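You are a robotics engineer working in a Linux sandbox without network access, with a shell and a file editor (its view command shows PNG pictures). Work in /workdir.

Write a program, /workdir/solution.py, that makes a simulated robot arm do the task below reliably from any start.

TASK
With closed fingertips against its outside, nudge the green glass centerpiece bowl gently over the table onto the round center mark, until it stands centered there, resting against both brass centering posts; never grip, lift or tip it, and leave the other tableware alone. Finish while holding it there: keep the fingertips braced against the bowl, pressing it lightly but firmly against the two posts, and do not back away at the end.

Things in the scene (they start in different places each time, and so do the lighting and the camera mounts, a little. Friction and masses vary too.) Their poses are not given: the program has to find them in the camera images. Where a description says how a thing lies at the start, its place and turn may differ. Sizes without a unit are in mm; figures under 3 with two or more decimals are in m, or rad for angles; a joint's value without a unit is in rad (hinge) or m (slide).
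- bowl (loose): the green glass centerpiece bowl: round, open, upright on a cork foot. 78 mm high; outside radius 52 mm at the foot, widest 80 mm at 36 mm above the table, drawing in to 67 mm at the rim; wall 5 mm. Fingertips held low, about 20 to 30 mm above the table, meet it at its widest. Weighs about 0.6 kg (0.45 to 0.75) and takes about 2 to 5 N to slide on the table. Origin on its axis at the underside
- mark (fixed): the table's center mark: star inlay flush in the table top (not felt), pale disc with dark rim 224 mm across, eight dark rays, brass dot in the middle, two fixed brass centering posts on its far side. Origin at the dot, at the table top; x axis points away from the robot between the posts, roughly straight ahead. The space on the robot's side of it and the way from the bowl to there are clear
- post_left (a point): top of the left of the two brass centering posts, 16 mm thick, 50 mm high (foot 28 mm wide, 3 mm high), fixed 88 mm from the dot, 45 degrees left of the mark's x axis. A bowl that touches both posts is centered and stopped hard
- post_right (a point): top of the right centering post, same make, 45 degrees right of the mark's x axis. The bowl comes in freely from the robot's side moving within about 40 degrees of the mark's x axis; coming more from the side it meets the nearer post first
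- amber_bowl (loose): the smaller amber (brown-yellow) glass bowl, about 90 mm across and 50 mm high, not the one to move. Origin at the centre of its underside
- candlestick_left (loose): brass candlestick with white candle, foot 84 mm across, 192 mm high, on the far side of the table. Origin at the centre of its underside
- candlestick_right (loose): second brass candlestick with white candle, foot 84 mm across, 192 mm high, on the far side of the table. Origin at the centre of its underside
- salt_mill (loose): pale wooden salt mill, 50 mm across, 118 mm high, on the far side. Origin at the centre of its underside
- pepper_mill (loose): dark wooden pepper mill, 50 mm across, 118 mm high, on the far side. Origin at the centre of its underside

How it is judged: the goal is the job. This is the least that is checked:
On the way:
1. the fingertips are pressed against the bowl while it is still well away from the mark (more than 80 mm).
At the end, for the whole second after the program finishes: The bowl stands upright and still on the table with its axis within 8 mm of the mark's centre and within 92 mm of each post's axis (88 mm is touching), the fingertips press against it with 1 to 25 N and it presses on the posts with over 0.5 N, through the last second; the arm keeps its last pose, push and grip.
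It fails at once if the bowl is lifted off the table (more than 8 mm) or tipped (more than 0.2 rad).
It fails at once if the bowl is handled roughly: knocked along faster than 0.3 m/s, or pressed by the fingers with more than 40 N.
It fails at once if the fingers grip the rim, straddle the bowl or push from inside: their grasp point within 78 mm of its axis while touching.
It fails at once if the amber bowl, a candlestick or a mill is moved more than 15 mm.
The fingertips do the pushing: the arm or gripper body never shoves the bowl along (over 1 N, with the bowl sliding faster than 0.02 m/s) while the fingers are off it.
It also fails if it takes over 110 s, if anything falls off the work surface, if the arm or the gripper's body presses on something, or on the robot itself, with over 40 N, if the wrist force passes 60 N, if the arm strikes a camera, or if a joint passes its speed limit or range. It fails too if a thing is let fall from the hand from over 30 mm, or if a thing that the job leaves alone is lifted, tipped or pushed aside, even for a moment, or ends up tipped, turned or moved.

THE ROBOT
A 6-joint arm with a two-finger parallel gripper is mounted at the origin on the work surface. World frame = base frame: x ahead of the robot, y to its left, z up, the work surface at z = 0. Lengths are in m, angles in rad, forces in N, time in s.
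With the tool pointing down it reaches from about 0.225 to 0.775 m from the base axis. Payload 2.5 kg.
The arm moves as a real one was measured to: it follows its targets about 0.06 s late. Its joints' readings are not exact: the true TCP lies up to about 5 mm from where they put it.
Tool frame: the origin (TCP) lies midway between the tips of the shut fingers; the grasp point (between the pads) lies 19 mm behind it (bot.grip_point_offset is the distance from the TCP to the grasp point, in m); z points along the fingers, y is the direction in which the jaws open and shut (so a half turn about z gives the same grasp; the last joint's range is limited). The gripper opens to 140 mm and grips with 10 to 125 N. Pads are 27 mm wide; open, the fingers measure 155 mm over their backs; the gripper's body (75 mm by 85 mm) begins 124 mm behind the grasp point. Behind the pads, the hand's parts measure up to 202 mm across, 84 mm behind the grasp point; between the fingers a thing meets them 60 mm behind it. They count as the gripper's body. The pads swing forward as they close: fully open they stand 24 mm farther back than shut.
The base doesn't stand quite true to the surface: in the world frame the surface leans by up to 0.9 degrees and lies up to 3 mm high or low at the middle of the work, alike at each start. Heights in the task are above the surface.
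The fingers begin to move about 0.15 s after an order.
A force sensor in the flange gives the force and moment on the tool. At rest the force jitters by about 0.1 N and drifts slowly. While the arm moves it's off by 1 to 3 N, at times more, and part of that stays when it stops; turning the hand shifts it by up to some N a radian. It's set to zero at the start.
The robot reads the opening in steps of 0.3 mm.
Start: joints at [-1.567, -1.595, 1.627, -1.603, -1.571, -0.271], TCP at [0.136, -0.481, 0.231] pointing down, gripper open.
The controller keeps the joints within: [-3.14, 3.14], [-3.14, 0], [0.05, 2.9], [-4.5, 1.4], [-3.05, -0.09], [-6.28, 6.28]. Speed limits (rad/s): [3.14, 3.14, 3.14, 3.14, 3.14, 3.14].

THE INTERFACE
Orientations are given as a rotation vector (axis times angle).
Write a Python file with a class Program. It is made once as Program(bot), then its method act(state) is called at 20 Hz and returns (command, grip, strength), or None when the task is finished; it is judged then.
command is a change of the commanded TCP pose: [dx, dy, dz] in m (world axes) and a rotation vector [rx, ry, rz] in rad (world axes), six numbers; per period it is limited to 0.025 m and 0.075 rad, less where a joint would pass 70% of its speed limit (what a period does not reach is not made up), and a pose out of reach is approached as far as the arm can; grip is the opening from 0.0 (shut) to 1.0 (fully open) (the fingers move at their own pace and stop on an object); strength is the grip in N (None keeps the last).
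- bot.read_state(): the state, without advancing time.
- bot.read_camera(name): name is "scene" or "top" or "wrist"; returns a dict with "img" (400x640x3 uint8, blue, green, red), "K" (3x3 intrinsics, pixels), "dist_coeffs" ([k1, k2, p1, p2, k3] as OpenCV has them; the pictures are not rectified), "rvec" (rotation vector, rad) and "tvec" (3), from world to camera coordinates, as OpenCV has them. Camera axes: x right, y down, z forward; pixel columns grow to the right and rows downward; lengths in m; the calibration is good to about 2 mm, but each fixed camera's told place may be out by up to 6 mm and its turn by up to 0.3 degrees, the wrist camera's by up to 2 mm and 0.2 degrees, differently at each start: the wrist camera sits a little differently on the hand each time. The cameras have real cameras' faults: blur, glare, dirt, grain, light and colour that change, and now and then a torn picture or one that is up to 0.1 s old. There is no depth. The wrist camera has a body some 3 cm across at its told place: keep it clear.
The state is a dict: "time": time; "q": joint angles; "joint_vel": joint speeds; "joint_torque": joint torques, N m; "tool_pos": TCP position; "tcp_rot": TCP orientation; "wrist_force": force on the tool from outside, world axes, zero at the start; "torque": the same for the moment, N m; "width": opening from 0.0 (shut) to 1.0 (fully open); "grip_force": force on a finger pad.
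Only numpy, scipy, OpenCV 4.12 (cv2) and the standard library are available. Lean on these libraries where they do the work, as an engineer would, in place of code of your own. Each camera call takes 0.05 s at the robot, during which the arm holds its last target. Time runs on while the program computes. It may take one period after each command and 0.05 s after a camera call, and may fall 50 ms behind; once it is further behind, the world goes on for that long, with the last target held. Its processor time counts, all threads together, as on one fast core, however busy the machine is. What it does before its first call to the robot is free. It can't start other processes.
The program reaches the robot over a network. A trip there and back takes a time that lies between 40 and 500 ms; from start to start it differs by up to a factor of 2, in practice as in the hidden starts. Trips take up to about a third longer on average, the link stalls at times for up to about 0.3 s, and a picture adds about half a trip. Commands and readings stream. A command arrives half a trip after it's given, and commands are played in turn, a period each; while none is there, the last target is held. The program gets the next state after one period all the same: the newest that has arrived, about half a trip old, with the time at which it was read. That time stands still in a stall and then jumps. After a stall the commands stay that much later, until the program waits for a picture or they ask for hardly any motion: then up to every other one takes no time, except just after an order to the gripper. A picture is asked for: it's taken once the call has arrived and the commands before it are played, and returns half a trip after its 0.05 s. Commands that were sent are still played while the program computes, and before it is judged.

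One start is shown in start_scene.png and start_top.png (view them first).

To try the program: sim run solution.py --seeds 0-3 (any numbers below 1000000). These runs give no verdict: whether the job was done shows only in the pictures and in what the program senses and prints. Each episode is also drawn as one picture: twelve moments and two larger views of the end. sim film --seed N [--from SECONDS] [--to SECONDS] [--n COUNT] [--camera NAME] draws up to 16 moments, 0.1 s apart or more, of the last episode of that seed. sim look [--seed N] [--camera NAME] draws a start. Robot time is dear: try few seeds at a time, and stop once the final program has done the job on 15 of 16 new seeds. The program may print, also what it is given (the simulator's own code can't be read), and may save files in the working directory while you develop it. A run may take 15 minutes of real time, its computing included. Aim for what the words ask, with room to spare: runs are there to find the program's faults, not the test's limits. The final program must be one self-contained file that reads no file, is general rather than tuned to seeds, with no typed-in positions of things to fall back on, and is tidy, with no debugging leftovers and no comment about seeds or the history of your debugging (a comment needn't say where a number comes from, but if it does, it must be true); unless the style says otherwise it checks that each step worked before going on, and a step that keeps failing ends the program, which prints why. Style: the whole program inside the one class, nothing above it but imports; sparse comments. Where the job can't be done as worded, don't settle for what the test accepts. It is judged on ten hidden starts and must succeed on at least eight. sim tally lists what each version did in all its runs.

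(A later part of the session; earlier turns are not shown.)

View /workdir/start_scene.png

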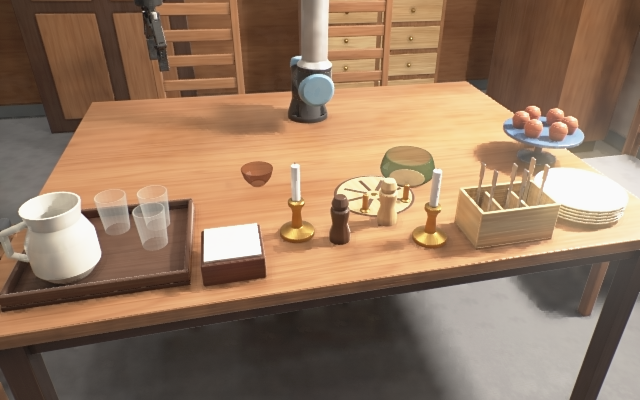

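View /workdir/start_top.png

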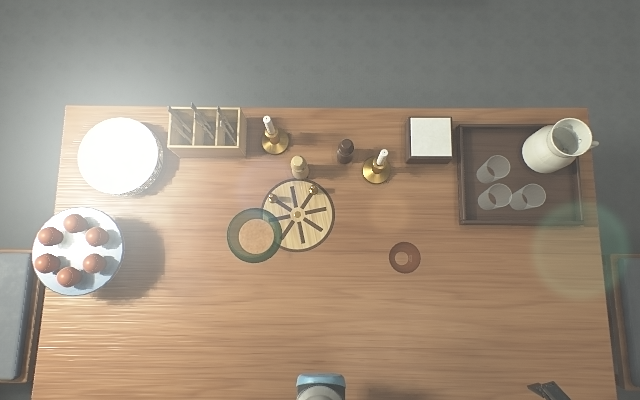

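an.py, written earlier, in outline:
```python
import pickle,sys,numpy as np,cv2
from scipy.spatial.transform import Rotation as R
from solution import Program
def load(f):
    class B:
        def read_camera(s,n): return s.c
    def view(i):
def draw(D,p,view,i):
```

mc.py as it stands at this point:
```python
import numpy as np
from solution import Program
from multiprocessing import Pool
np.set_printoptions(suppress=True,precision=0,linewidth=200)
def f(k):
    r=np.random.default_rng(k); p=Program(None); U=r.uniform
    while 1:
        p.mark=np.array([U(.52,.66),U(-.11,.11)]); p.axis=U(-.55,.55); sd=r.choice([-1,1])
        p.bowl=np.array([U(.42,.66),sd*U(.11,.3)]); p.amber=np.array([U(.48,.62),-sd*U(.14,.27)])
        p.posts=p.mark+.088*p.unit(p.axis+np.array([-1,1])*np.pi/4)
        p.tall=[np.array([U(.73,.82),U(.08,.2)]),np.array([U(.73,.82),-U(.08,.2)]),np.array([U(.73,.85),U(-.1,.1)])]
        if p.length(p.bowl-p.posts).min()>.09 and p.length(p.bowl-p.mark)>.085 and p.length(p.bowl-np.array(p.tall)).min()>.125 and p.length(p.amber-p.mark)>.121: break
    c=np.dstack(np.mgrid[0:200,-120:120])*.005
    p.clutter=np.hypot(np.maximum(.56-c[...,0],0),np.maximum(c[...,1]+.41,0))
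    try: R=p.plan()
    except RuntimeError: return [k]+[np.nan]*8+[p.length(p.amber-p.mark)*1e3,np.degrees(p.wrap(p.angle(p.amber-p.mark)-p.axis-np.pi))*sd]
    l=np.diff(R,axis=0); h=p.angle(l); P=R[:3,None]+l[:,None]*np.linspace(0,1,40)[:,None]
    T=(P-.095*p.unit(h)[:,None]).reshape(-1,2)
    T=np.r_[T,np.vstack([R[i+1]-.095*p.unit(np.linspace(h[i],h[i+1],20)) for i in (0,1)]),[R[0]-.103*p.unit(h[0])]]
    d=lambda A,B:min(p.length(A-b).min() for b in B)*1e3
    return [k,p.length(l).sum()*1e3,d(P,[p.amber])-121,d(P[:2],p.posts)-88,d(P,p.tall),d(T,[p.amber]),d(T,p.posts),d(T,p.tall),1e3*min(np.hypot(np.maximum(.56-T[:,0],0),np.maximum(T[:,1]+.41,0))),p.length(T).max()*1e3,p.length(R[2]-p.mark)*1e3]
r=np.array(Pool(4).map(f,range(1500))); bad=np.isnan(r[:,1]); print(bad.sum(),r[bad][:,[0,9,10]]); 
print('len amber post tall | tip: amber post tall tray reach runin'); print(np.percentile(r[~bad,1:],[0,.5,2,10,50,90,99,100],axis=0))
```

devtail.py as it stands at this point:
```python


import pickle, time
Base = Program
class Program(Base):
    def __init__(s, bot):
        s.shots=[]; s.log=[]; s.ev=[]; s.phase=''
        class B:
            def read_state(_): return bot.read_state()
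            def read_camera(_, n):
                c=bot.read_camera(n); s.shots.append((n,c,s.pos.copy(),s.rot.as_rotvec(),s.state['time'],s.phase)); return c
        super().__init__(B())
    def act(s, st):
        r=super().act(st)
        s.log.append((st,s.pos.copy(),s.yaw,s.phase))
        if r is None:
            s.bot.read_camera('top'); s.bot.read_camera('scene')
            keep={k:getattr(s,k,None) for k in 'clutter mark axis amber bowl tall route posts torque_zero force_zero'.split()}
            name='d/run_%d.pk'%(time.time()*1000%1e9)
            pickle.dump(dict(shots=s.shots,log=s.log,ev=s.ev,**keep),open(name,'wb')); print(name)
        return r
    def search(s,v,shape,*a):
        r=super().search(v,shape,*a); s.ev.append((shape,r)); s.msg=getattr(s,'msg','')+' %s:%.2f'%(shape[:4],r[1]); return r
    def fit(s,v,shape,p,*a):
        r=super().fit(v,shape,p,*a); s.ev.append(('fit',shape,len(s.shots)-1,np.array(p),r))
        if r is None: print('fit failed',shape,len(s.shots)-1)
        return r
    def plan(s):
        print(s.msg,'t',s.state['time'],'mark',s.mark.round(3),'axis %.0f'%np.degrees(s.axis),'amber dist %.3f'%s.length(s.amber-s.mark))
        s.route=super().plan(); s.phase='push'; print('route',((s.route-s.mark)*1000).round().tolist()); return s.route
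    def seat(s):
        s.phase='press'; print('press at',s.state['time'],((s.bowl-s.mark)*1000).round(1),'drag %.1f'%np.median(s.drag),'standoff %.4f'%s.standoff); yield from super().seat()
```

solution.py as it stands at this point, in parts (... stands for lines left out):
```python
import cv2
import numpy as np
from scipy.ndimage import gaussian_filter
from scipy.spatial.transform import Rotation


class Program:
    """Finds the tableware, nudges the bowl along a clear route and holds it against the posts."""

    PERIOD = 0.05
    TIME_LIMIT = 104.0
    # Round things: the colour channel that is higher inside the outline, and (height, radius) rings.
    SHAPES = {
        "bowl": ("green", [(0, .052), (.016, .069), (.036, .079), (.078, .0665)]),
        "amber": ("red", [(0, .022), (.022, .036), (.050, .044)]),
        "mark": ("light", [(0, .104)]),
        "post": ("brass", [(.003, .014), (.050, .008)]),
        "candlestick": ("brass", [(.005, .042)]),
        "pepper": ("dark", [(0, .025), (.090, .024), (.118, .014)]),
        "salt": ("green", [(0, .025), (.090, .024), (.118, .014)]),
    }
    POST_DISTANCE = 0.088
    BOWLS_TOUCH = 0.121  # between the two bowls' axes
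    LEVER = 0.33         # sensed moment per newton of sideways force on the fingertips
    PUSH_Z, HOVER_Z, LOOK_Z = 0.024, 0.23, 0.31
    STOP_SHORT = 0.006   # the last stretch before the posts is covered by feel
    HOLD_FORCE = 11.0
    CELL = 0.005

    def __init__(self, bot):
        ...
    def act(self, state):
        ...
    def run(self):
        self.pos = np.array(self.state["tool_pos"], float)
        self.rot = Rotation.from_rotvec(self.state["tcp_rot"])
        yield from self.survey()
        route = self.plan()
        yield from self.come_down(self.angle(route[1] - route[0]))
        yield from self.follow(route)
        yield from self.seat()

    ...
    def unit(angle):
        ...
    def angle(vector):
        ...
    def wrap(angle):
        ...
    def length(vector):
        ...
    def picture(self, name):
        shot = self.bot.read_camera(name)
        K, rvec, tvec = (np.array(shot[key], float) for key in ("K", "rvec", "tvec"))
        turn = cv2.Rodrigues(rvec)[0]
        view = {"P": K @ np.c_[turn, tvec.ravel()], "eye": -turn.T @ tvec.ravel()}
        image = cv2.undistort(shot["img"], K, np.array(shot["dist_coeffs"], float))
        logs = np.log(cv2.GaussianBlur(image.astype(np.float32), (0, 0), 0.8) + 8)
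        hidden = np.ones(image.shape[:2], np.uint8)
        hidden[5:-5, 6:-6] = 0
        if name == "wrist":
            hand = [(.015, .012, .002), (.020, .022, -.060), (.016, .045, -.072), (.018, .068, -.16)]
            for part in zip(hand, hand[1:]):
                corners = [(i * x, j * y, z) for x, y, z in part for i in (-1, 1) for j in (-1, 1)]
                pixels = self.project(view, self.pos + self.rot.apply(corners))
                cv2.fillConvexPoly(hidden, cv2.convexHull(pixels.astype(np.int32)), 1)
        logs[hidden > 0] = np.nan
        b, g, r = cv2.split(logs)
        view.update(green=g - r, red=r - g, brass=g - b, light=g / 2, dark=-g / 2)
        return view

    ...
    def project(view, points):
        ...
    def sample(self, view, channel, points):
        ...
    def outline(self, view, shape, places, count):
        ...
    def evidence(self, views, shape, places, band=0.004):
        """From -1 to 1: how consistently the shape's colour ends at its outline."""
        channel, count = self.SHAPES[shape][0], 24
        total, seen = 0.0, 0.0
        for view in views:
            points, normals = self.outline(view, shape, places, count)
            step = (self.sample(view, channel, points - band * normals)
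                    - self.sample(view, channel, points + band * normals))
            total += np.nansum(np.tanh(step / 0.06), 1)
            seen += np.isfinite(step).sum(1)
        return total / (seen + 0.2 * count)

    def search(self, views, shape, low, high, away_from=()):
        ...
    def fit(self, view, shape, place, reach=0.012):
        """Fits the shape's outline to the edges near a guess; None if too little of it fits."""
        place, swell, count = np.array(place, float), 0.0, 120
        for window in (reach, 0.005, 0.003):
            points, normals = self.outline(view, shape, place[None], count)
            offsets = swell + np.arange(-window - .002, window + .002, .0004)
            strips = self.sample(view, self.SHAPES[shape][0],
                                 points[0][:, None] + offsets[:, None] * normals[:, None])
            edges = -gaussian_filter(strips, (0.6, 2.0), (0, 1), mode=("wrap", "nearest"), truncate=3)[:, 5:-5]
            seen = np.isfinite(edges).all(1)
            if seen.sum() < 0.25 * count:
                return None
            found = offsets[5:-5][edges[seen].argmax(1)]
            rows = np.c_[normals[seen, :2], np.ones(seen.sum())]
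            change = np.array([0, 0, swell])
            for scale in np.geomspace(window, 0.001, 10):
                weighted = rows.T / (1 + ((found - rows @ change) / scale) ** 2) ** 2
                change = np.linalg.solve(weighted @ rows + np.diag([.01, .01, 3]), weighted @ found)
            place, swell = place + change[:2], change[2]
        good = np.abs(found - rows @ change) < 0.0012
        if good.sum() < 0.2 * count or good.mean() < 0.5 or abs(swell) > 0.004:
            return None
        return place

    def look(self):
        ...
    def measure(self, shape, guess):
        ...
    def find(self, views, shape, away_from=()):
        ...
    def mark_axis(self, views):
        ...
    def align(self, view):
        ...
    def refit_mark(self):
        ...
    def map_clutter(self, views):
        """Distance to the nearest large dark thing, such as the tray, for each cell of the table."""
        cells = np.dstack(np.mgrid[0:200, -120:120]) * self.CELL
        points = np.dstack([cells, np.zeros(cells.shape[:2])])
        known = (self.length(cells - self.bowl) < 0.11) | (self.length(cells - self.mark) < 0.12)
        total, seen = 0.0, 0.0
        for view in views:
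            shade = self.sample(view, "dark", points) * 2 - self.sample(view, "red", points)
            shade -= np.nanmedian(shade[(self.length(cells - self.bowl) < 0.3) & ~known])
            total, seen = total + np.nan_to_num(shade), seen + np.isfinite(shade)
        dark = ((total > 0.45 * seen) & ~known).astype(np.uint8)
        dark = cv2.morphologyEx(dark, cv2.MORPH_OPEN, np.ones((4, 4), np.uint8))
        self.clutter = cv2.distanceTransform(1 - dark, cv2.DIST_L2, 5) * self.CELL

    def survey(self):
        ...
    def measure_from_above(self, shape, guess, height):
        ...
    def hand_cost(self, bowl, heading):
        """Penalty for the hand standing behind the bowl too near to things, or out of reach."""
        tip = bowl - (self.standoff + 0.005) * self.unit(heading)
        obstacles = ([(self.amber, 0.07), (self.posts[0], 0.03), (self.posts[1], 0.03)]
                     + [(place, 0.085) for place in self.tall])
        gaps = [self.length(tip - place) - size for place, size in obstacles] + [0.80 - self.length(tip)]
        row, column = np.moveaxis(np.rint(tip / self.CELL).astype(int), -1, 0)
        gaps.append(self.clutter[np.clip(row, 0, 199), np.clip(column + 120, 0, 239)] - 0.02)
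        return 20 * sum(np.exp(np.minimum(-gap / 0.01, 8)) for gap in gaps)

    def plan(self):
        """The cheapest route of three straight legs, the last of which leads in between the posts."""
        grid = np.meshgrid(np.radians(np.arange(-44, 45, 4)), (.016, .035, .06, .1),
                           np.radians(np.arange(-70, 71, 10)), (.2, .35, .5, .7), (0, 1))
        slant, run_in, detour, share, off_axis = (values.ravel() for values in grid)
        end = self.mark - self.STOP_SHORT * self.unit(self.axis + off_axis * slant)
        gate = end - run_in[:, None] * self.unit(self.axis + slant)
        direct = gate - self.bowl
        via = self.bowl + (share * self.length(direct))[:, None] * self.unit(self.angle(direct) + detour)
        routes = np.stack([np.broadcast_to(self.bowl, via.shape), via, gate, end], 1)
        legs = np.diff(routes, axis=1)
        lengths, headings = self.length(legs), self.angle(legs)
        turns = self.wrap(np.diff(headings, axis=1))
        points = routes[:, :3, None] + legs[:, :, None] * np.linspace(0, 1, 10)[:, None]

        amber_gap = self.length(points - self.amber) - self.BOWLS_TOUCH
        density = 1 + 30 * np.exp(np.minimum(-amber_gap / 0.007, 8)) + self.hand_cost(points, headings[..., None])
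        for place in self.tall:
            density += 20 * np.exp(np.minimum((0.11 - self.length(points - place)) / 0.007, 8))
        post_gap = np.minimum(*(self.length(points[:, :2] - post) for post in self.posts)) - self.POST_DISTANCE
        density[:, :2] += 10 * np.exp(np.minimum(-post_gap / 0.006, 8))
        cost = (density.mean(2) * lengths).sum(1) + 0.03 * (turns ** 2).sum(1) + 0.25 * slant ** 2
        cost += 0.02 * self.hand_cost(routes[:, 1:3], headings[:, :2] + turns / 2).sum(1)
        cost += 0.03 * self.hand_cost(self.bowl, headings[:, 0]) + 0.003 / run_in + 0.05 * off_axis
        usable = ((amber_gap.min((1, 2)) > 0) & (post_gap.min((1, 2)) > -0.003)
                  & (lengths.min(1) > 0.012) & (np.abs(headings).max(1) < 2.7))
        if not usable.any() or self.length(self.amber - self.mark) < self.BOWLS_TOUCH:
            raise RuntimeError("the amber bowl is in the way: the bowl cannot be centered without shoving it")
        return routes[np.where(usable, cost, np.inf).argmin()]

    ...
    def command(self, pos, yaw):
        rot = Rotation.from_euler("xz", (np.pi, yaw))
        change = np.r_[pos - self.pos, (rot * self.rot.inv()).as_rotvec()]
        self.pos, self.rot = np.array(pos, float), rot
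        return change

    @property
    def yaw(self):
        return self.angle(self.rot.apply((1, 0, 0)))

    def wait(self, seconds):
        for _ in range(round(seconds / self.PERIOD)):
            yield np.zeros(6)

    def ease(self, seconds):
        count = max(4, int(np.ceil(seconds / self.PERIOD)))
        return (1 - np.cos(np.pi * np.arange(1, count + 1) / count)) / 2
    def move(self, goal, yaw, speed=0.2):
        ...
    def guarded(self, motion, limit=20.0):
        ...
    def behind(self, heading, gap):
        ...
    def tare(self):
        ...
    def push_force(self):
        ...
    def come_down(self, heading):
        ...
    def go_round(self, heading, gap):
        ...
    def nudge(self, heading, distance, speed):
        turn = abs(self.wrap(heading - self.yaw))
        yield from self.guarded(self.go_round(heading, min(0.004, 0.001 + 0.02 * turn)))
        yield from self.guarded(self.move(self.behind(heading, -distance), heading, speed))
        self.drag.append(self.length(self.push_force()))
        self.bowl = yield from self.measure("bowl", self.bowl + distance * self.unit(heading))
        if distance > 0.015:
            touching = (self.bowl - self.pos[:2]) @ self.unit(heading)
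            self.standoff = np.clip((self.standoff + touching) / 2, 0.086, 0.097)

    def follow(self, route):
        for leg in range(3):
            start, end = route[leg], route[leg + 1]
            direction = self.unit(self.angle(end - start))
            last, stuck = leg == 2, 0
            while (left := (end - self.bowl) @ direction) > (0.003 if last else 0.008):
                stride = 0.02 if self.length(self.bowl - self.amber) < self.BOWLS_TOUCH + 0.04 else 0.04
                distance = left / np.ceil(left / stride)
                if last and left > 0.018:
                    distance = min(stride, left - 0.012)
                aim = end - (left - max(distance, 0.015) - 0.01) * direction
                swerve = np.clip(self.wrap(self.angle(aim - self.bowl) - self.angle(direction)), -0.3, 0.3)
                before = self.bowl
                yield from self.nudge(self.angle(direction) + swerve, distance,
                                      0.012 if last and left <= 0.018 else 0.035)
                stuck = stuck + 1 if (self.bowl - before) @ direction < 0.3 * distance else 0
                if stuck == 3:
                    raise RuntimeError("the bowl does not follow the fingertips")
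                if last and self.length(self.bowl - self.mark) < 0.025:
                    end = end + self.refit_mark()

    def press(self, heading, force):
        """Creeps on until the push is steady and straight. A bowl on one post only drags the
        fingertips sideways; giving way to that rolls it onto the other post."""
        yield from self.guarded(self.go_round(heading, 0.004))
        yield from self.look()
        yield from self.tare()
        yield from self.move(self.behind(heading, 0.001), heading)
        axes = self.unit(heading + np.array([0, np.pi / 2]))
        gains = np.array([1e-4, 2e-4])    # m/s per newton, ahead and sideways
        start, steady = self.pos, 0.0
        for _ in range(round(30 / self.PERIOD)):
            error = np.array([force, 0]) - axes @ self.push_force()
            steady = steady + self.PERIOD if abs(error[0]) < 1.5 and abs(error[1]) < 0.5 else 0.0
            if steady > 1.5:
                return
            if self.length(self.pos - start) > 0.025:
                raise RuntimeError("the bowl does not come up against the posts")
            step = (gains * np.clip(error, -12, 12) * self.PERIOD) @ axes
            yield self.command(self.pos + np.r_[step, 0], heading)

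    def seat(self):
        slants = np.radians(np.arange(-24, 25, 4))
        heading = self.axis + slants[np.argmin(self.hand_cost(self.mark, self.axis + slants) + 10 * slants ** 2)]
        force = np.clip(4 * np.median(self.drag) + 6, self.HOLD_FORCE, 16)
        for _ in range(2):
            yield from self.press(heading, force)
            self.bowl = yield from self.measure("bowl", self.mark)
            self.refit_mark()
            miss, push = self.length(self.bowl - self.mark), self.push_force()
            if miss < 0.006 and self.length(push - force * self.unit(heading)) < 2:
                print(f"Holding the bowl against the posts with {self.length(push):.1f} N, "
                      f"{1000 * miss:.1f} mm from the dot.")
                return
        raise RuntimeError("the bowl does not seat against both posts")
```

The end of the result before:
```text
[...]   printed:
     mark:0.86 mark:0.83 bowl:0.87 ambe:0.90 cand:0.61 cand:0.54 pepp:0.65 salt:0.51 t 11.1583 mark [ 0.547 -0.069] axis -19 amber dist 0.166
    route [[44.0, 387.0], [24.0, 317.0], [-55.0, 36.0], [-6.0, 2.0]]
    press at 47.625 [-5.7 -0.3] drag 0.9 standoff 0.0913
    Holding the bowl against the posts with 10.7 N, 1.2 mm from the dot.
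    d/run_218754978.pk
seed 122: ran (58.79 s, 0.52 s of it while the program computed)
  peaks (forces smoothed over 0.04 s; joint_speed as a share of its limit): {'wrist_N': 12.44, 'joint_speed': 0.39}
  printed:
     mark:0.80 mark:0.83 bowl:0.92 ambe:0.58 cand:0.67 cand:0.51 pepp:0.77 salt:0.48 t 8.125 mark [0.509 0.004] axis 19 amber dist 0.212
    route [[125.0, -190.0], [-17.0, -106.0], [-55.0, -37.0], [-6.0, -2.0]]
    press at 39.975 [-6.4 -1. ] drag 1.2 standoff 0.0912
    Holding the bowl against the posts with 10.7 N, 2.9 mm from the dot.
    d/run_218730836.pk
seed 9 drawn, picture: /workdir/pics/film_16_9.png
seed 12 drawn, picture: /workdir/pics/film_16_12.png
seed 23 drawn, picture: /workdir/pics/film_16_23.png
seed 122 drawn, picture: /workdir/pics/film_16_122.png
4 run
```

```bash
cd /workdir; sed -e '/^r=np.array/,$d' -e 's/    try: R=p.plan()/    print(k,(p.bowl-p.mark)*1e3,np.degrees(p.axis),p.length(p.bowl-p.posts)*1e3,(p.amber-p.mark)*1e3)\n&/' mc.py > mc2.py; echo "for k in (547,550,671): f(k)" >> mc2.py; python3 mc2.py; python3 an.py d/run_218754885.pk 20 | tail -24
```

```text
547 [108. 114.] 31.29667315857957 [137.  92.] [  46. -173.]
550 [ 64. 197.] 30.035068284274903 [221. 120.] [  10. -285.]
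671 [ 51. 186.] 28.06384207252307 [214. 105.] [ -93. -364.]
15 39.8 rel mark [-63.  -15.5] innov [1.2 2.5] tool [93.1 -2.1]
16 42.2 rel mark [-24.6  -3.2] innov [-0.6  3.4] tool [92.3 -3.5]
17 43.9 rel mark [-18.8  -2.1] innov [-1.6  0.3] tool [90.7 -0.4]
18 46.3 rel mark [-6.9  1.1] innov [-0.5  0.6] tool [91.8 -0.7]
20 65.6 rel mark [ 1.8 -0.2] innov [ 1.8 -0.1] tool [90.7  0. ]
46.34 [-96.74 -19.03] [-96.91 -19.39] [ 2.3 -1.2] 0.9 [1.6 0.5]
48.31 [-103.11    0.98] [-103.12    0.97] [0. 0.] 0.0 [-0. -0.]
49.28 [-99.41   0.98] [-99.92   0.97] [-0.1 -0.7] -0.2 [0. 0.]
50.32 [-98.32   0.99] [-98.96   1.01] [ 2.7 -1. ] 1.2 [ 1.9 -0.1]
51.32 [-97.34   1.01] [-97.96   1.02] [ 2.1 -0.5] 0.8 [ 1.8 -0.1]
52.32 [-96.36   1.03] [-96.98   1.05] [ 2.4 -0.3] 1.1 [ 1.8 -0.1]
53.32 [-95.38   1.05] [-96.04   1.05] [ 2.1 -0.6] 0.3 [ 1.8 -0.1]
54.29 [-94.39   1.07] [-95.08   1.08] [ 2.4 -0.3] 0.7 [ 1.8 -0.1]
55.31 [-93.41   1.09] [-94.05   1.11] [ 1.6 -0.5] 0.7 [ 1.8 -0.1]
56.32 [-92.43   1.11] [-93.07   1.12] [ 1.6 -0.6] 0.9 [ 1.8 -0.1]
57.33 [-91.44   1.13] [-92.09   1.14] [1.7 0. ] 0.8 [ 1.8 -0.1]
58.31 [-90.51   1.13] [-91.31   1.13] [ 3.8 -0.2] 1.9 [3.7 0.2]
59.32 [-89.91   0.99] [-90.83   0.96] [7.3 0.2] 4.0 [7.1 1. ]
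60.33 [-89.55   0.73] [-90.53   0.7 ] [9.1 0.5] 5.3 [8.7 1.4]
61.3 [-89.28   0.44] [-90.31   0.43] [10.1  0.9] 6.0 [9.4 1.4]
62.33 [-89.11   0.2 ] [-90.17   0.2 ] [10.4  0.4] 6.6 [10.3  1. ]
63.32 [-89.01   0.03] [-90.09   0.05] [11.   0.2] 7.1 [10.9  0.7]
64.33 [-88.95  -0.06] [-90.05  -0.02] [12.   0.4] 7.5 [11.2  0.4]
65.28 [-88.93  -0.11] [-90.03  -0.08] [11.8  0.7] 7.9 [11.4  0.2]
```

```bash
cd /workdir; python3 - <<'E'
s=open('solution.py').read()
def rep(a,b):
    global s
    assert s.count(a)==1,a
    s=s.replace(a,b)
rep('''    @property
    def yaw(self):
        return self.angle(self.rot.apply((1, 0, 0)))

''','')
rep("self.pos, self.rot = np.array(pos, float), rot","self.pos, self.rot, self.yaw = np.array(pos, float), rot, yaw")
rep('''        yield from self.survey()
''','''        self.yaw = self.angle(self.rot.apply((1, 0, 0)))
        yield from self.survey()
''')
rep("turns = self.wrap(np.diff(headings, axis=1))","turns = np.diff(headings, axis=1)")
rep(" & (np.abs(headings).max(1) < 2.7))"," & (np.abs(turns).max(1) < 2.5))")
rep("turn = abs(self.wrap(heading - self.yaw))","turn = abs(heading - self.yaw)")
rep('''        if not usable.any() or self.length(self.amber - self.mark) < self.BOWLS_TOUCH:
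            raise RuntimeError("the amber bowl is in the way: the bowl cannot be centered without shoving it")
''','''        if not usable.any():
            raise RuntimeError("no route to the mark is clear of the amber bowl and the posts")
''')
rep('''        grid = np.meshgrid''','''        room = self.length(self.amber - self.mark)
        if room < self.BOWLS_TOUCH:
            raise RuntimeError(f"the amber bowl stands {1000 * room:.0f} mm from the dot; "
                               "the green bowl cannot be centered without shoving it")
        grid = np.meshgrid''')
rep('''                      f"{1000 * miss:.1f} mm from the dot.")
                return
''','''                      f"{1000 * miss:.1f} mm from the dot.")
                return
            if self.state["time"] > self.TIME_LIMIT - 25:
                break
''')
open('solution.py','w').write(s)
E
OMP_NUM_THREADS=1 python3 mc.py
python3 - <<'E'
import glob,an,numpy as np,cv2
ims=[]
for f in sorted(glob.glob('d/run*')):
    D,p,view=an.load(f); S=D['shots']
    if S[-2][0]!='top' or D['route'] is None: continue
    a,b=view(0),view(len(S)-2); o=[]
    for sh,q in [('amber',D['amber'])]+list(zip(('candlestick','candlestick','pepper','salt'),D['tall'])):
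        g=p.search([a],sh,q-.02,q+.02)[0]; u=p.fit(a,sh,g,.006); v=p.fit(b,sh,g,.006)
        o.append(None if u is None or v is None else round(float(p.length(u-v))*1e3,1))
    print(f,o)
    A,B=(cv2.cvtColor(S[i][1]['img'],6)[110:330,170:490] for i in (0,-2)); ims.append(np.dstack([A,A,B]))
ims+=[ims[0]*0]*(-len(ims)%4)
cv2.imwrite('m.png',cv2.resize(np.vstack([np.hstack(ims[i:i+4]) for i in range(0,len(ims),4)]),None,fx=1.5,fy=1.5))
E
cat solution.py devtail.py > dev.py; sim run dev.py --seeds 143,195
```

View /workdir/m.png

```text
8 [[ 132.  330.   77.]
 [ 198.  128.   21.]
 [ 449.  131.    9.]
 [ 547.  179.   74.]
 [ 623.  193.   49.]
 [ 755.  125.   23.]
 [1202.  212.   52.]
 [1403.  162.   67.]]
len amber post tall | tip: amber post tall tray reach runin
[[ 92.   0.  -3.  83.  93.  84.  66.  16. 450.  22.]
 [103.   5.  -0.  91. 123.  88.  88.  36. 474.  40.]
 [132.   9.   5. 109. 149.  95. 113.  50. 493.  41.]
 [176.  24.  20. 131. 174. 112. 147.  71. 530.  66.]
 [277.  99.  45. 182. 250. 157. 231. 251. 628.  66.]
 [383. 183.  80. 241. 336. 167. 301. 504. 758. 106.]
 [463. 239.  89. 283. 395. 172. 345. 560. 795. 106.]
 [572. 262.  91. 326. 460. 175. 396. 591. 809. 106.]]
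d/run_218163911.pk [0.6, None, None, None, None]
d/run_218194546.pk [0.1, 0.2, None, 0.1, None]
d/run_218240193.pk [0.0, 0.0, 0.1, 0.1, 0.3]
d/run_218373345.pk [0.3, None, None, 1.0, None]
d/run_218730836.pk [0.1, 0.2, None, 0.0, None]
d/run_218754885.pk [0.2, None, None, 1.0, None]
d/run_218754978.pk [0.2, 0.0, 0.4, 3.3, 0.2]
seed 143: ran (58.51 s, 0.54 s of it while the program computed)
  peaks (forces smoothed over 0.04 s; joint_speed as a share of its limit): {'wrist_N': 2.28, 'joint_speed': 0.39}
  printed:
     mark:0.78 mark:0.83 bowl:0.89 ambe:0.87 cand:0.57 cand:0.42 pepp:0.82 salt:0.68 t 7.9417 mark [ 0.559 -0.003] axis 17 amber dist 0.248
    route [[67.0, 192.0], [-58.0, 147.0], [-105.0, -11.0], [-6.0, -2.0]]
    fit failed bowl 20
    Stopped: the bowl does not follow the fingertips
    d/run_219054404.pk
seed 195: ran (11.93 s, 0.33 s of it while the program computed)
  peaks (forces smoothed over 0.04 s; joint_speed as a share of its limit): {'wrist_N': 1.89, 'joint_speed': 0.25}
  printed:
    fit failed amber 3
    fit failed amber 4
    fit failed amber 5
    fit failed amber 6
    Stopped: the wrist camera cannot make out the amber
    d/run_218953000.pk
seed 143 drawn, picture: /workdir/pics/film_18_143.png
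seed 195 drawn, picture: /workdir/pics/film_18_195.png
2 run
```

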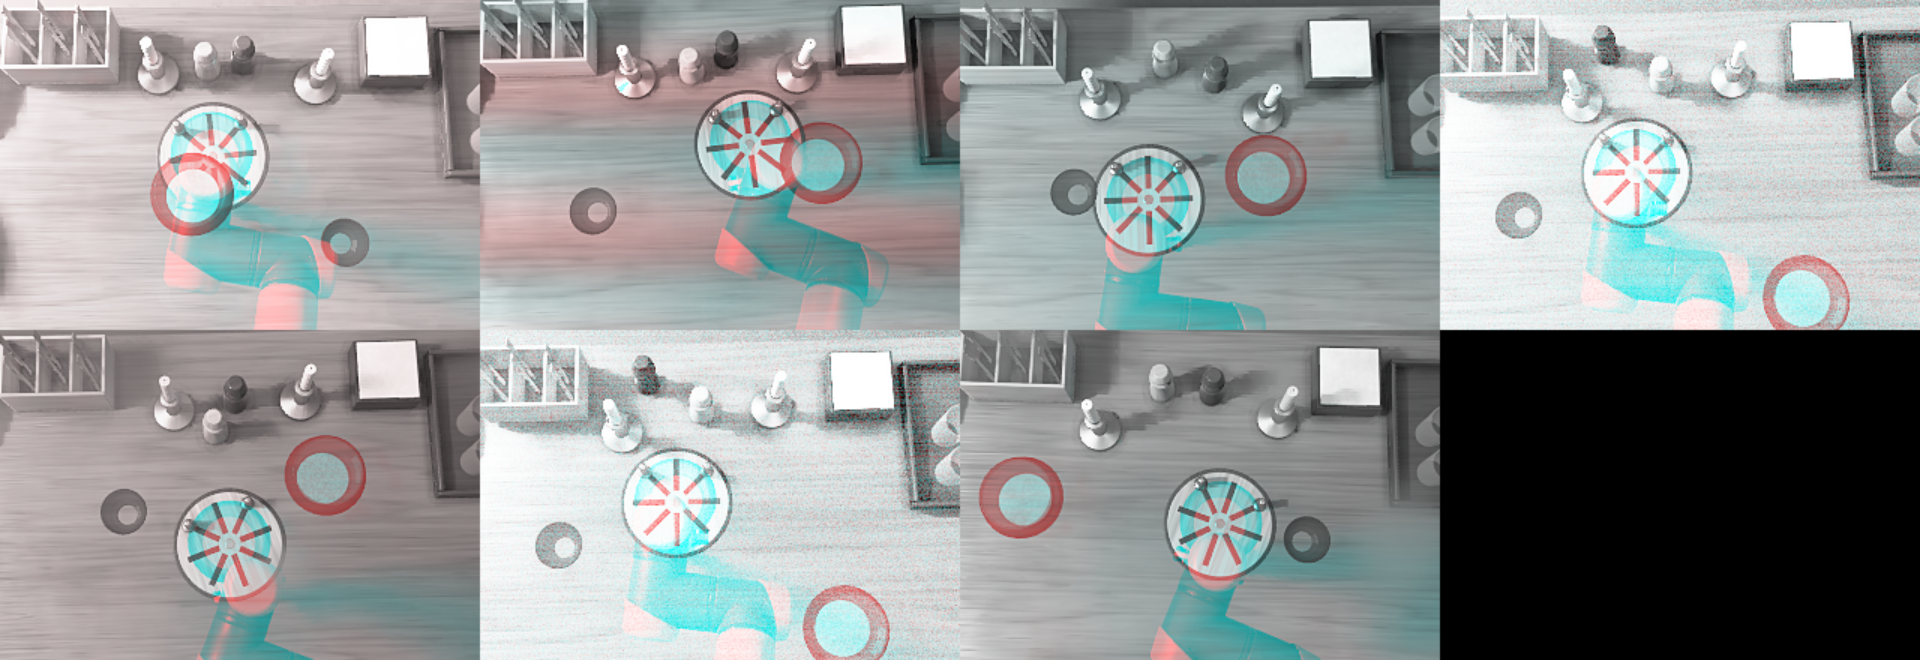

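```bash
cd /workdir; python3 an.py d/run_219054404.pk; python3 - <<'E'
import an,cv2,numpy as np
D,p,view=an.load('d/run_219054404.pk'); n=len(D['shots'])
im=[an.draw(D,p,view,i) for i in range(n-8,n-2)]
D,p,view=an.load('d/run_218953000.pk')
im+=[an.draw(D,p,view,i) for i in (2,3)]
im+=[cv2.cvtColor(np.clip(np.nan_to_num(view(3)['red'])*250,0,255).astype('u1'),8)]
cv2.imwrite('m.png',np.vstack([np.hstack(im[i:i+3]) for i in range(0,9,3)]))
print([e for e in D['ev']])
E
```

View /workdir/m.png

```text
3 7.5 rel mark [ 68.  191.2] innov [ 1.7 -1.1] tool [68.4 23. ]
4 13.1 rel mark [ 70.4 192. ] innov [2.4 0.8] tool [100.5  -0.1]
5 15.7 rel mark [ 70.4 193.3] innov [-0.   1.3] tool [100.6   1.2]
6 18.1 rel mark [ 38.7 178.4] innov [ 0.1 -2.6] tool [91.9 -2.4]
7 20.4 rel mark [  7.7 166.9] innov [ 1.4 -1.8] tool [90.7 -2.1]
8 22.6 rel mark [-24.4 157. ] innov [ 0.7 -0.5] tool [90.5 -0.6]
9 24.7 rel mark [-57.1 144.6] innov [ 0.3 -1.7] tool [91.  -1.7]
10 28.3 rel mark [-70.  114.1] innov [-2.9  0.6] tool [91.2  2.9]
11 30.6 rel mark [-76.1  82.1] innov [ 1.2 -0.2] tool [91.  -1.3]
12 32.8 rel mark [-88.3  51.3] innov [-2.4  0.3] tool [91.4  2.4]
13 35.0 rel mark [-94.6  19.5] innov [ 1.3 -0.2] tool [91.1 -1.4]
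14 37.2 rel mark [-106.7  -11.2] innov [-2.2  0.5] tool [91.3  2.2]
15 42.9 rel mark [-65.5 -12.7] innov [ 1.3 -4.6] tool [92.2  4.7]
16 45.5 rel mark [-26.8  -7.7] innov [-0.6 -2.2] tool [90.7  2.1]
17 46.9 rel mark [-18.4  -5.3] innov [-1.4  0.3] tool [90.  -0.6]
18 49.2 rel mark [-10.7  -7.9] innov [-5.3 -5.1] tool [85.1  4. ]
19 51.5 rel mark [-10.7 -11.3] innov [-5.8 -5.5] tool [83.9  3.2]
21 54.2 rel mark [ -9.5 -11.8] innov [ 0.6 -2.7] tool [86.2  0.8]
22 55.8 rel mark [ -9.9 -12.8] innov [-4.7 -2.8] tool [85.9  0.8]
[('mark', (array([0.455, 0.065]), np.float64(0.8388348735829511))), ('fit', 'mark', 2, array([0.455, 0.065]), array([0.45476336, 0.06259172])), ('mark', (array([0.45476336, 0.06759172]), np.float64(0.8232572343614366))), ('fit', 'mark', 2, array([0.45476336, 0.06759172]), array([0.45634482, 0.0677703 ])), ('bowl', (array([ 0.425, -0.16 ]), np.float64(0.9205510250079595))), ('amber', (array([0.5 , 0.18]), np.float64(0.40473549766878114))), ('amber', (array([ 0.465, -0.29 ]), np.float64(0.3664296120405197))), ('amber', (array([0.5 , 0.18]), np.float64(0.5425766260937006))), ('amber', (array([0.5 , 0.18]), np.float64(0.801814529630873))), ('fit', 'amber', 3, array([0.5 , 0.18]), None), ('amber', (array([0.53, 0.2 ]), np.float64(0.0981892810927497))), ('fit', 'amber', 4, array([0.53, 0.2 ]), None), ('amber', (array([0.53, 0.2 ]), np.float64(0.08333490954505073))), ('fit', 'amber', 5, array([0.53, 0.2 ]), None), ('amber', (array([0.53, 0.2 ]), np.float64(0.07832304471068911))), ('fit', 'amber', 6, array([0.53, 0.2 ]), None)]
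```

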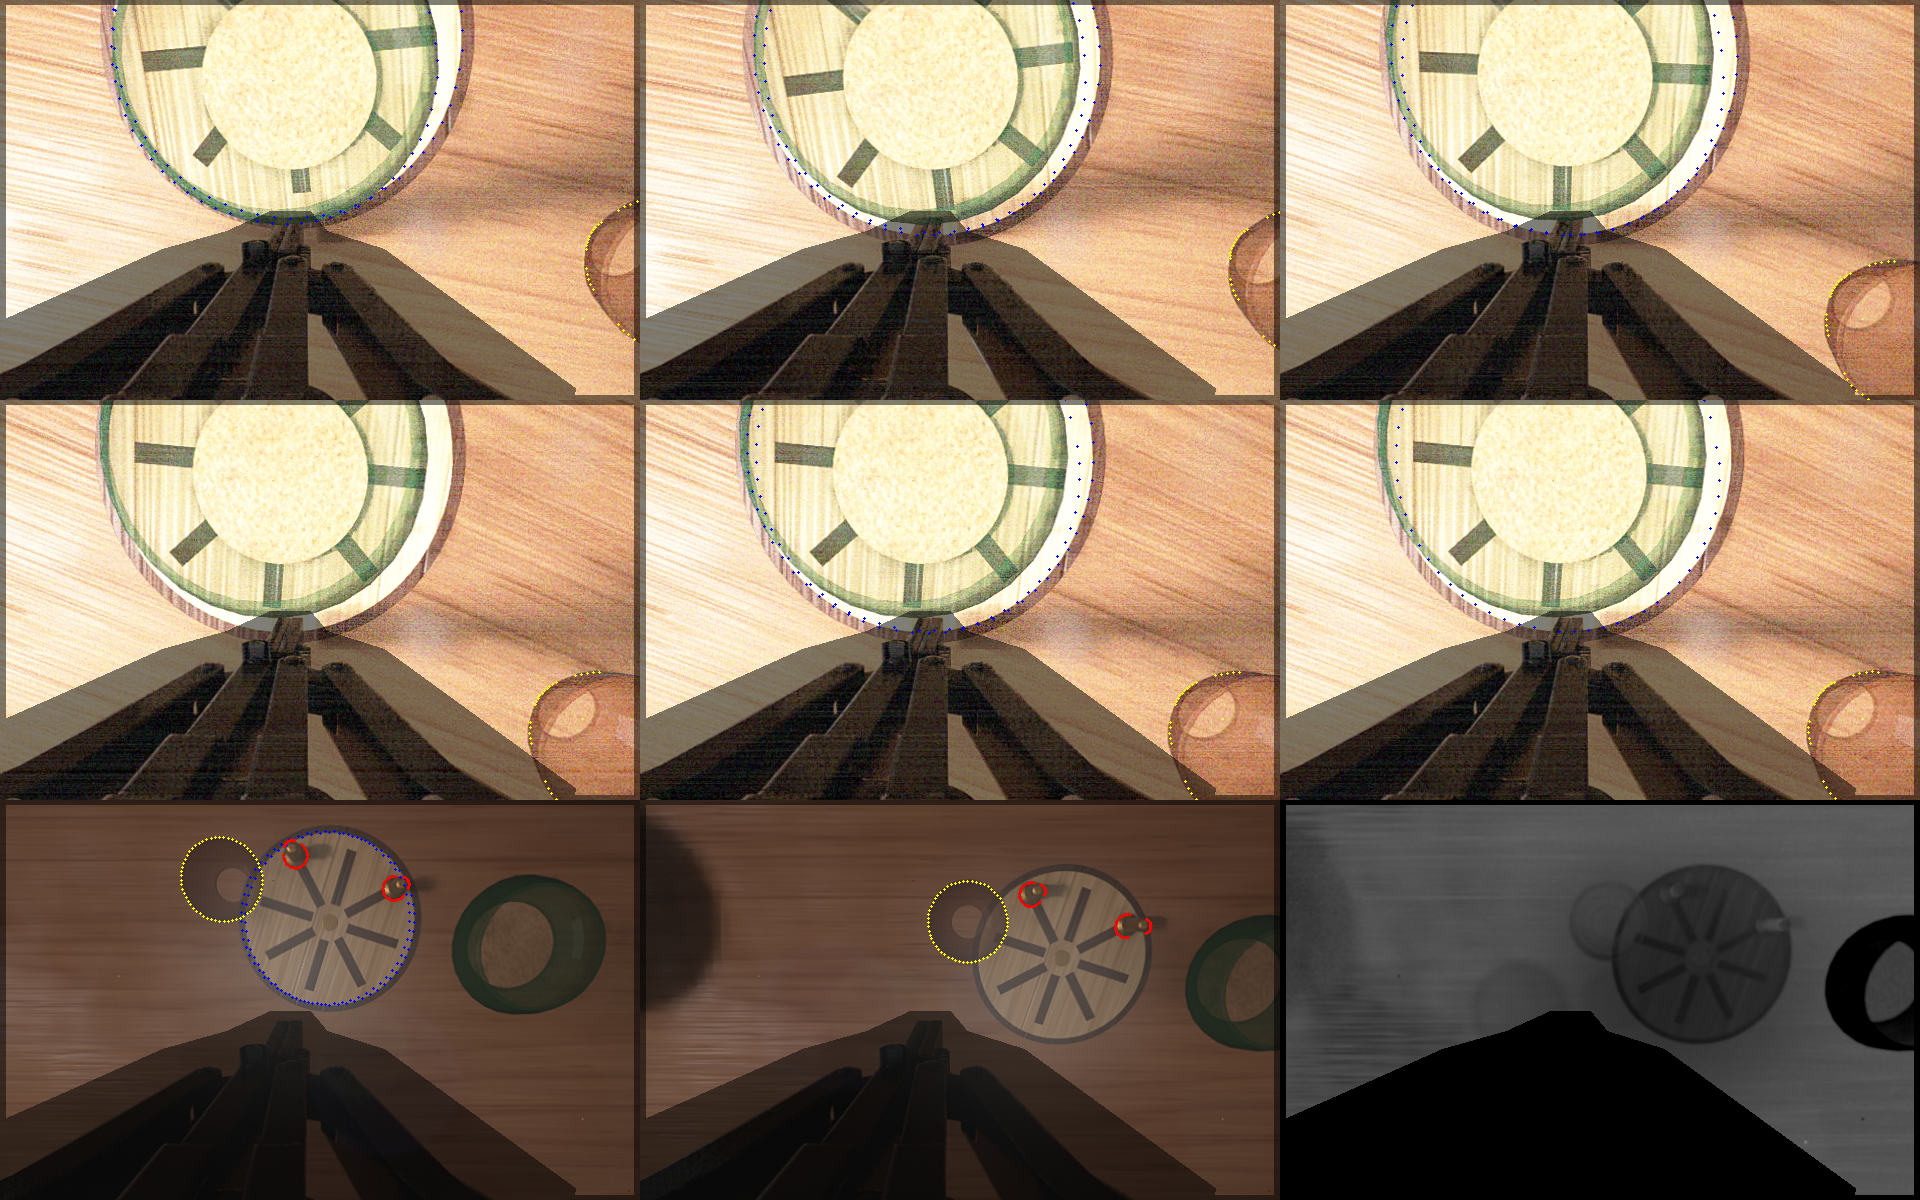

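```bash
cd /workdir; cp solution.py v_old.py; python3 - <<'E'
s=open('solution.py').read()
def rep(a,b):
    global s
    assert s.count(a)==1,a
    s=s.replace(a,b)
a=s.index("    # Round things"); b=s.index("    BOWLS_TOUCH")
s=s[:a]+'''    # Round things: the colour channels that are higher inside the outline, and (height, radius) rings.
    SHAPES = {
        "bowl": (("green", "dark"), [(0, .052), (.016, .069), (.036, .079), (.078, .0665)]),
        "amber": (("brown",), [(0, .022), (.022, .036), (.050, .044)]),
        "mark": (("light",), [(0, .104)]),
        "post": (("brass",), [(.003, .014), (.050, .008)]),
        "candlestick": (("brass",), [(.005, .042)]),
        "pepper": (("dark",), [(0, .025), (.090, .024), (.118, .014)]),
        "salt": (("green",), [(0, .025), (.090, .024), (.118, .014)]),
    }
'''+s[b:]
rep("view.update(green=g - r, red=r - g, brass=g - b, light=g / 2, dark=-g / 2)","view.update(green=g - r, brown=r - 1.5 * g, brass=g - b, light=g / 2, dark=-r)")
rep('''self.sample(view, "dark", points) * 2 - self.sample(view, "red", points)''','''self.sample(view, "dark", points)''')
rep('''        channel, count = self.SHAPES[shape][0], 24
        total, seen = 0.0, 0.0
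''','''        total, seen, count = 0.0, 0.0, 24
''')
rep('''            step = (self.sample(view, channel, points - band * normals)
                    - self.sample(view, channel, points + band * normals))
''','''            step = np.min([self.sample(view, channel, points - band * normals)
                           - self.sample(view, channel, points + band * normals)
                           for channel in self.SHAPES[shape][0]], 0)
''')
rep('''            strips = self.sample(view, self.SHAPES[shape][0],
                                 points[0][:, None] + offsets[:, None] * normals[:, None])
            edges = -gaussian_filter(strips, (0.6, 2.0), (0, 1), mode=("wrap", "nearest"), truncate=3)[:, 5:-5]
''','''            strips = points[0][:, None] + offsets[:, None] * normals[:, None]
            edges = np.min([-gaussian_filter(self.sample(view, channel, strips), (0.6, 2.0), (0, 1),
                                             mode=("wrap", "nearest"), truncate=3)
                            for channel in self.SHAPES[shape][0]], 0)[:, 5:-5]
''')
rep("[0.80 - self.length(tip)]","[]")
rep(''' + []
''','''
        gaps += [0.80 - self.length(tip), self.length(tip) - 0.24]
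''')
rep('''        legs = np.diff(routes, axis=1)
        lengths, headings = self.length(legs), self.angle(legs)
''','''        legs = np.diff(routes, axis=1)
        lengths, headings = self.length(legs), np.unwrap(self.angle(legs)[:, ::-1])[:, ::-1]
''')
rep('''        return routes[np.where(usable, cost, np.inf).argmin()]''','''        best = np.where(usable, cost, np.inf).argmin()
        return routes[best], headings[best]''')
rep("(np.abs(turns).max(1) < 2.5)","(np.abs(headings).max(1) < 4.0)")
rep('''        route = self.plan()
        yield from self.come_down(self.angle(route[1] - route[0]))
        yield from self.follow(route)
''','''        route, headings = self.plan()
        yield from self.come_down(headings[0])
        for leg in range(3):
            yield from self.follow(route[leg + 1], headings[leg], last=leg == 2)
''')
a=s.index("    def follow("); b=s.index("    def press(")
s=s[:a]+'''    def follow(self, end, heading, last):
        """Nudges the bowl along one leg of the route, steering back onto it after each picture."""
        direction, stuck = self.unit(heading), 0
        while (left := (end - self.bowl) @ direction) > (0.003 if last else 0.008):
            stride = 0.02 if self.length(self.bowl - self.amber) < self.BOWLS_TOUCH + 0.04 else 0.04
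            distance = left / np.ceil(left / stride)
            if last and left > 0.018:
                distance = min(stride, left - 0.012)
            aim = end - (left - max(distance, 0.015) - 0.01) * direction
            swerve = np.clip(self.wrap(self.angle(aim - self.bowl) - heading), -0.3, 0.3)
            before = self.bowl
            yield from self.nudge(heading + swerve, distance, 0.012 if last and left <= 0.018 else 0.035)
            stuck = stuck + 1 if (self.bowl - before) @ direction < 0.3 * distance else 0
            if stuck == 3:
                raise RuntimeError("the bowl does not follow the fingertips")
            if last and self.length(self.bowl - self.mark) < 0.025:
                end = end + self.refit_mark()

'''+s[b:]
open('solution.py','w').write(s)
t=open('devtail.py').read()
t=t.replace("s.route=super().plan()","s.route,h=super().plan()").replace("return s.route","return s.route,h")
open('devtail.py','w').write(t)
E
sed -i "s/v\['red'\]/v['green']/" an.py; sed -i 's/R=p.plan()/R,h=p.plan()/; s/ h=p.angle(l);//; s/U(.52,.66)/U(.44,.66)/' mc.py;  OMP_NUM_THREADS=1 python3 mc.py
cat > rob.py <<'E'
import glob,pickle,sys,importlib,numpy as np,cv2
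from scipy.spatial.transform import Rotation as R
from multiprocessing import Pool
P=importlib.import_module(sys.argv[1]).Program; REF=importlib.import_module('solution').Program
def deg(im,mode,r):
    x=im.astype('f4'); m=np.percentile(x[:220,:,2],50)
    if mode=='none': return im
    if mode=='over': x=x*(290/m)+r.normal(0,9,x.shape)
    if mode=='dark': x=x*(35/m)+r.normal(0,2,x.shape)
    if mode=='veil': x=x*(60/m)+35+r.normal(0,2,x.shape)
    if mode=='blur': x=cv2.GaussianBlur(x,(0,0),2.2)*[1.2,1.05,.9]+r.normal(0,5,x.shape)
    return np.clip(x,0,255).astype('u1')
modes='none over dark veil blur'.split()
def f(fn):
    D=pickle.load(open(fn,'rb')); r=np.random.default_rng(0); out=[]
    class B:
        def read_camera(s,n): return s.c
    b=B(); p=P(b); q=REF(b)
    def view(p,i,mode):
        n,c,p.pos,rv=D['shots'][i][:4]; b.c=dict(c,img=deg(c['img'],mode,r)); p.rot=R.from_rotvec(rv); return p.picture(n)
    for e in D['ev']:
        if e[0]!='fit' or D['shots'][e[2]][0]!='wrist': continue
        if e[1]=='mark' and e[2]==2 and e[3] is not None and any(o[0]=='mark' for o in out): continue
        v=view(q,e[2],'none'); g=q.search([v],e[1],e[3]-.02,e[3]+.02)[0]; ref=q.fit(v,e[1],g)
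        if ref is None: print('noref',fn,e[1:3]); continue
        for m in modes:
            x=p.fit(view(p,e[2],m),e[1],ref+r.uniform(-.005,.005,2))
            out.append((e[1],m,np.nan if x is None else p.length(x-ref)*1e3,fn,e[2]))
    return out
o=sum(Pool(4).map(f,glob.glob('d/run*')),[])
for sh in('bowl','mark','amber'):
    for m in modes:
        a=np.array([x[2] for x in o if x[:2]==(sh,m)]); print(sh,m,len(a),'fail',np.isnan(a).sum(),'>2.5mm',(a>2.5).sum(),'med %.2f max %.1f'%(np.nanmedian(a),np.nanmax(a)))
E
export OMP_NUM_THREADS=1; python3 rob.py v_old; python3 rob.py solution
```

```text
bowl none 182 fail 0 >2.5mm 3 med 0.05 max 10.8
bowl over 182 fail 4 >2.5mm 11 med 0.13 max 16.2
bowl dark 182 fail 1 >2.5mm 2 med 0.09 max 11.0
bowl veil 182 fail 0 >2.5mm 3 med 0.08 max 10.7
bowl blur 182 fail 0 >2.5mm 4 med 0.24 max 11.8
mark none 36 fail 0 >2.5mm 0 med 0.05 max 0.3
mark over 36 fail 0 >2.5mm 0 med 0.10 max 0.4
mark dark 36 fail 0 >2.5mm 0 med 0.07 max 0.3
mark veil 36 fail 0 >2.5mm 1 med 0.08 max 2.5
mark blur 36 fail 0 >2.5mm 1 med 0.16 max 3.0
amber none 11 fail 4 >2.5mm 0 med 0.09 max 0.1
amber over 11 fail 0 >2.5mm 0 med 0.16 max 0.2
amber dark 11 fail 3 >2.5mm 1 med 0.24 max 3.9
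amber veil 11 fail 6 >2.5mm 0 med 0.25 max 0.5
amber blur 11 fail 5 >2.5mm 1 med 0.54 max 5.6
bowl none 182 fail 0 >2.5mm 0 med 0.04 max 0.2
bowl over 182 fail 0 >2.5mm 0 med 0.13 max 0.6
bowl dark 182 fail 0 >2.5mm 0 med 0.09 max 0.5
bowl veil 182 fail 0 >2.5mm 0 med 0.08 max 0.3
bowl blur 182 fail 0 >2.5mm 0 med 0.23 max 1.8
mark none 36 fail 0 >2.5mm 0 med 0.05 max 0.3
mark over 36 fail 0 >2.5mm 0 med 0.10 max 0.4
mark dark 36 fail 0 >2.5mm 0 med 0.07 max 0.3
mark veil 36 fail 0 >2.5mm 1 med 0.08 max 2.5
mark blur 36 fail 0 >2.5mm 1 med 0.16 max 3.0
amber none 11 fail 0 >2.5mm 0 med 0.02 max 0.0
amber over 11 fail 0 >2.5mm 0 med 0.08 max 0.1
amber dark 11 fail 0 >2.5mm 0 med 0.07 max 0.2
amber veil 11 fail 0 >2.5mm 0 med 0.07 max 0.1
amber blur 11 fail 1 >2.5mm 0 med 0.47 max 1.4
multiprocessing.pool.RemoteTraceback: 
"""
Traceback (most recent call last):
  File "/workdir/mc.py", line 15, in f
    try: R,h=p.plan()
             ~~~~~~^^
  File "/workdir/solution.py", line 304, in plan
    post_gap = np.minimum(*(self.length(points[:, :2] - post) for post in self.posts)) - self.POST_DISTANCE
                                                                                         ^^^^^^^^^^^^^^^^^^
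AttributeError: 'Program' object has no attribute 'POST_DISTANCE'
"""

The above exception was the direct cause of the following exception:

Traceback (most recent call last):
  File "/workdir/mc.py", line 22, in <module>
    r=np.array(Pool(4).map(f,range(1500))); bad=np.isnan(r[:,1]); print(bad.sum(),r[bad][:,[0,9,10]]);
               ~~~~~~~~~~~^^^^^^^^^^^^^^^
AttributeError: 'Program' object has no attribute 'POST_DISTANCE'
```

```bash
cd /workdir; export OMP_NUM_THREADS=1; sed -i 's/^    BOWLS_TOUCH = /    POST_DISTANCE = 0.088\n&/' solution.py; python3 mc.py
cat > rob2.py <<'E'
import sys; sys.argv=['','solution']
src=open('rob.py').read(); exec(src[:src.index('def f(fn)')])
def f(fn):
    D=pickle.load(open(fn,'rb')); r=np.random.default_rng(0); out=[]
    class B:
        def read_camera(s,n): return s.c
    b=B(); p=P(b)
    def view(i,mode):
        n,c,p.pos,rv=D['shots'][i][:4]; b.c=dict(c,img=deg(c['img'],mode,r)); p.rot=R.from_rotvec(rv); return p.picture(n)
    bowl=[e for e in D['ev'] if e[0]=='bowl'][0][1][0]
    def find(V,sh,aw=()):
        for k,g in enumerate([V]+[[v] for v in V[::-1]]):
            x,s=p.search(g,sh,(.34,-.42),(.76,.42),aw)
            if s>.55: break
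        return x,s,k
    for mt,mw in [('none','none'),('over','over'),('veil','dark'),('blur','veil'),('over','blur')]:
        V=[view(0,mt),view(1,mw)]; m,ms,k0=find(V,'mark'); V.append(view(2,mw)); p.mark=D['mark']; p.align(V[0])
        try: ax=np.degrees(p.mark_axis(V)-D['axis'])
        except RuntimeError: ax=np.nan
        bb,bs,k1=find(V,'bowl'); a,as_,k2=find(V,'amber',[(bb,.11)])
        e=[p.length(m-D['mark'])*1e3,ax,p.length(bb-bowl)*1e3,p.length(a-D['amber'])*1e3]
        bad=not(e[0]<13 and abs(ax)<2 and e[2]<10 and e[3]<10 and min(ms,bs,as_)>.55)
        if bad or mt==mw=='none': print('BAD' if bad else 'ok',fn,mt,mw,np.round(e,1),np.round([ms,bs,as_],2),k0,k1,k2)
Pool(4).map(f,glob.glob('d/run*'))
E
python3 rob2.py
```

```text
8 [[ 449.  124.   11.]
 [ 540.  288.   69.]
 [ 547.  213.   94.]
 [ 724.  254.  104.]
 [ 766.  136.   -8.]
 [1142.  321.   97.]
 [1285.  246.   95.]
 [1469.  311.  131.]]
len amber post tall | tip: amber post tall tray reach runin
[[ 93.   4.  -3.  84.  91.  63.  58.  15. 464.  22.]
 [106.   5.   0.  93. 123.  85.  78.  35. 484.  30.]
 [128.   9.   4. 114. 151.  92.  95.  49. 504.  41.]
 [187.  27.  17. 139. 183. 106. 126.  68. 540.  66.]
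 [302.  99.  40. 199. 264. 142. 229. 223. 651.  66.]
 [430. 186.  53. 279. 352. 167. 312. 512. 763. 106.]
 [579. 243.  86. 335. 416. 172. 372. 566. 793. 106.]
 [792. 282.  91. 395. 485. 175. 427. 599. 812. 106.]]
ok d/run_218730836.pk none none [2.7 0.  0.  0. ] [0.8  0.92 0.93] 0 0 0
ok d/run_218953000.pk none none [2.4 0.  0.  0. ] [0.84 0.92 0.89] 0 0 0
ok d/run_218754885.pk none none [ 4.1 -0.   0.   5. ] [0.8  0.84 0.94] 1 0 0
ok d/run_218614892.pk none none [4.9 0.  5.  1.6] [0.73 0.92 0.92] 0 0 0
ok d/run_219054404.pk none none [2.7 0.  0.  0. ] [0.78 0.89 0.94] 0 0 0
ok d/run_216401988.pk none none [ 4.2 -0.   0.   1.5] [0.77 0.92 0.92] 1 0 0
ok d/run_217777767.pk none none [ 3.7 -0.   0.   1.7] [0.81 0.94 0.91] 0 0 0
ok d/run_218194546.pk none none [1.9 0.  0.  0. ] [0.69 0.94 0.93] 1 0 0
ok d/run_217785008.pk none none [3.2 0.  0.  1.2] [0.61 0.81 0.93] 0 0 0
ok d/run_218205837.pk none none [3.9 0.1 0.  4.6] [0.69 0.88 0.85] 0 0 0
ok d/run_218373345.pk none none [ 2.6 -0.   0.   5. ] [0.8  0.85 0.94] 1 0 0
ok d/run_217773317.pk none none [ 4.6 -0.   0.   0. ] [0.85 0.92 0.91] 0 0 0
ok d/run_218163911.pk none none [1.8 0.7 0.  0. ] [0.74 0.9  0.94] 1 0 0
ok d/run_216359032.pk none none [1.9 0.  5.  0. ] [0.79 0.87 0.94] 1 0 0
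ok d/run_218240193.pk none none [5.8 0.  0.  0.7] [0.64 0.93 0.94] 0 0 0
ok d/run_218754978.pk none none [ 4.5 -0.1  0.   1.7] [0.86 0.86 0.94] 0 0 0
```

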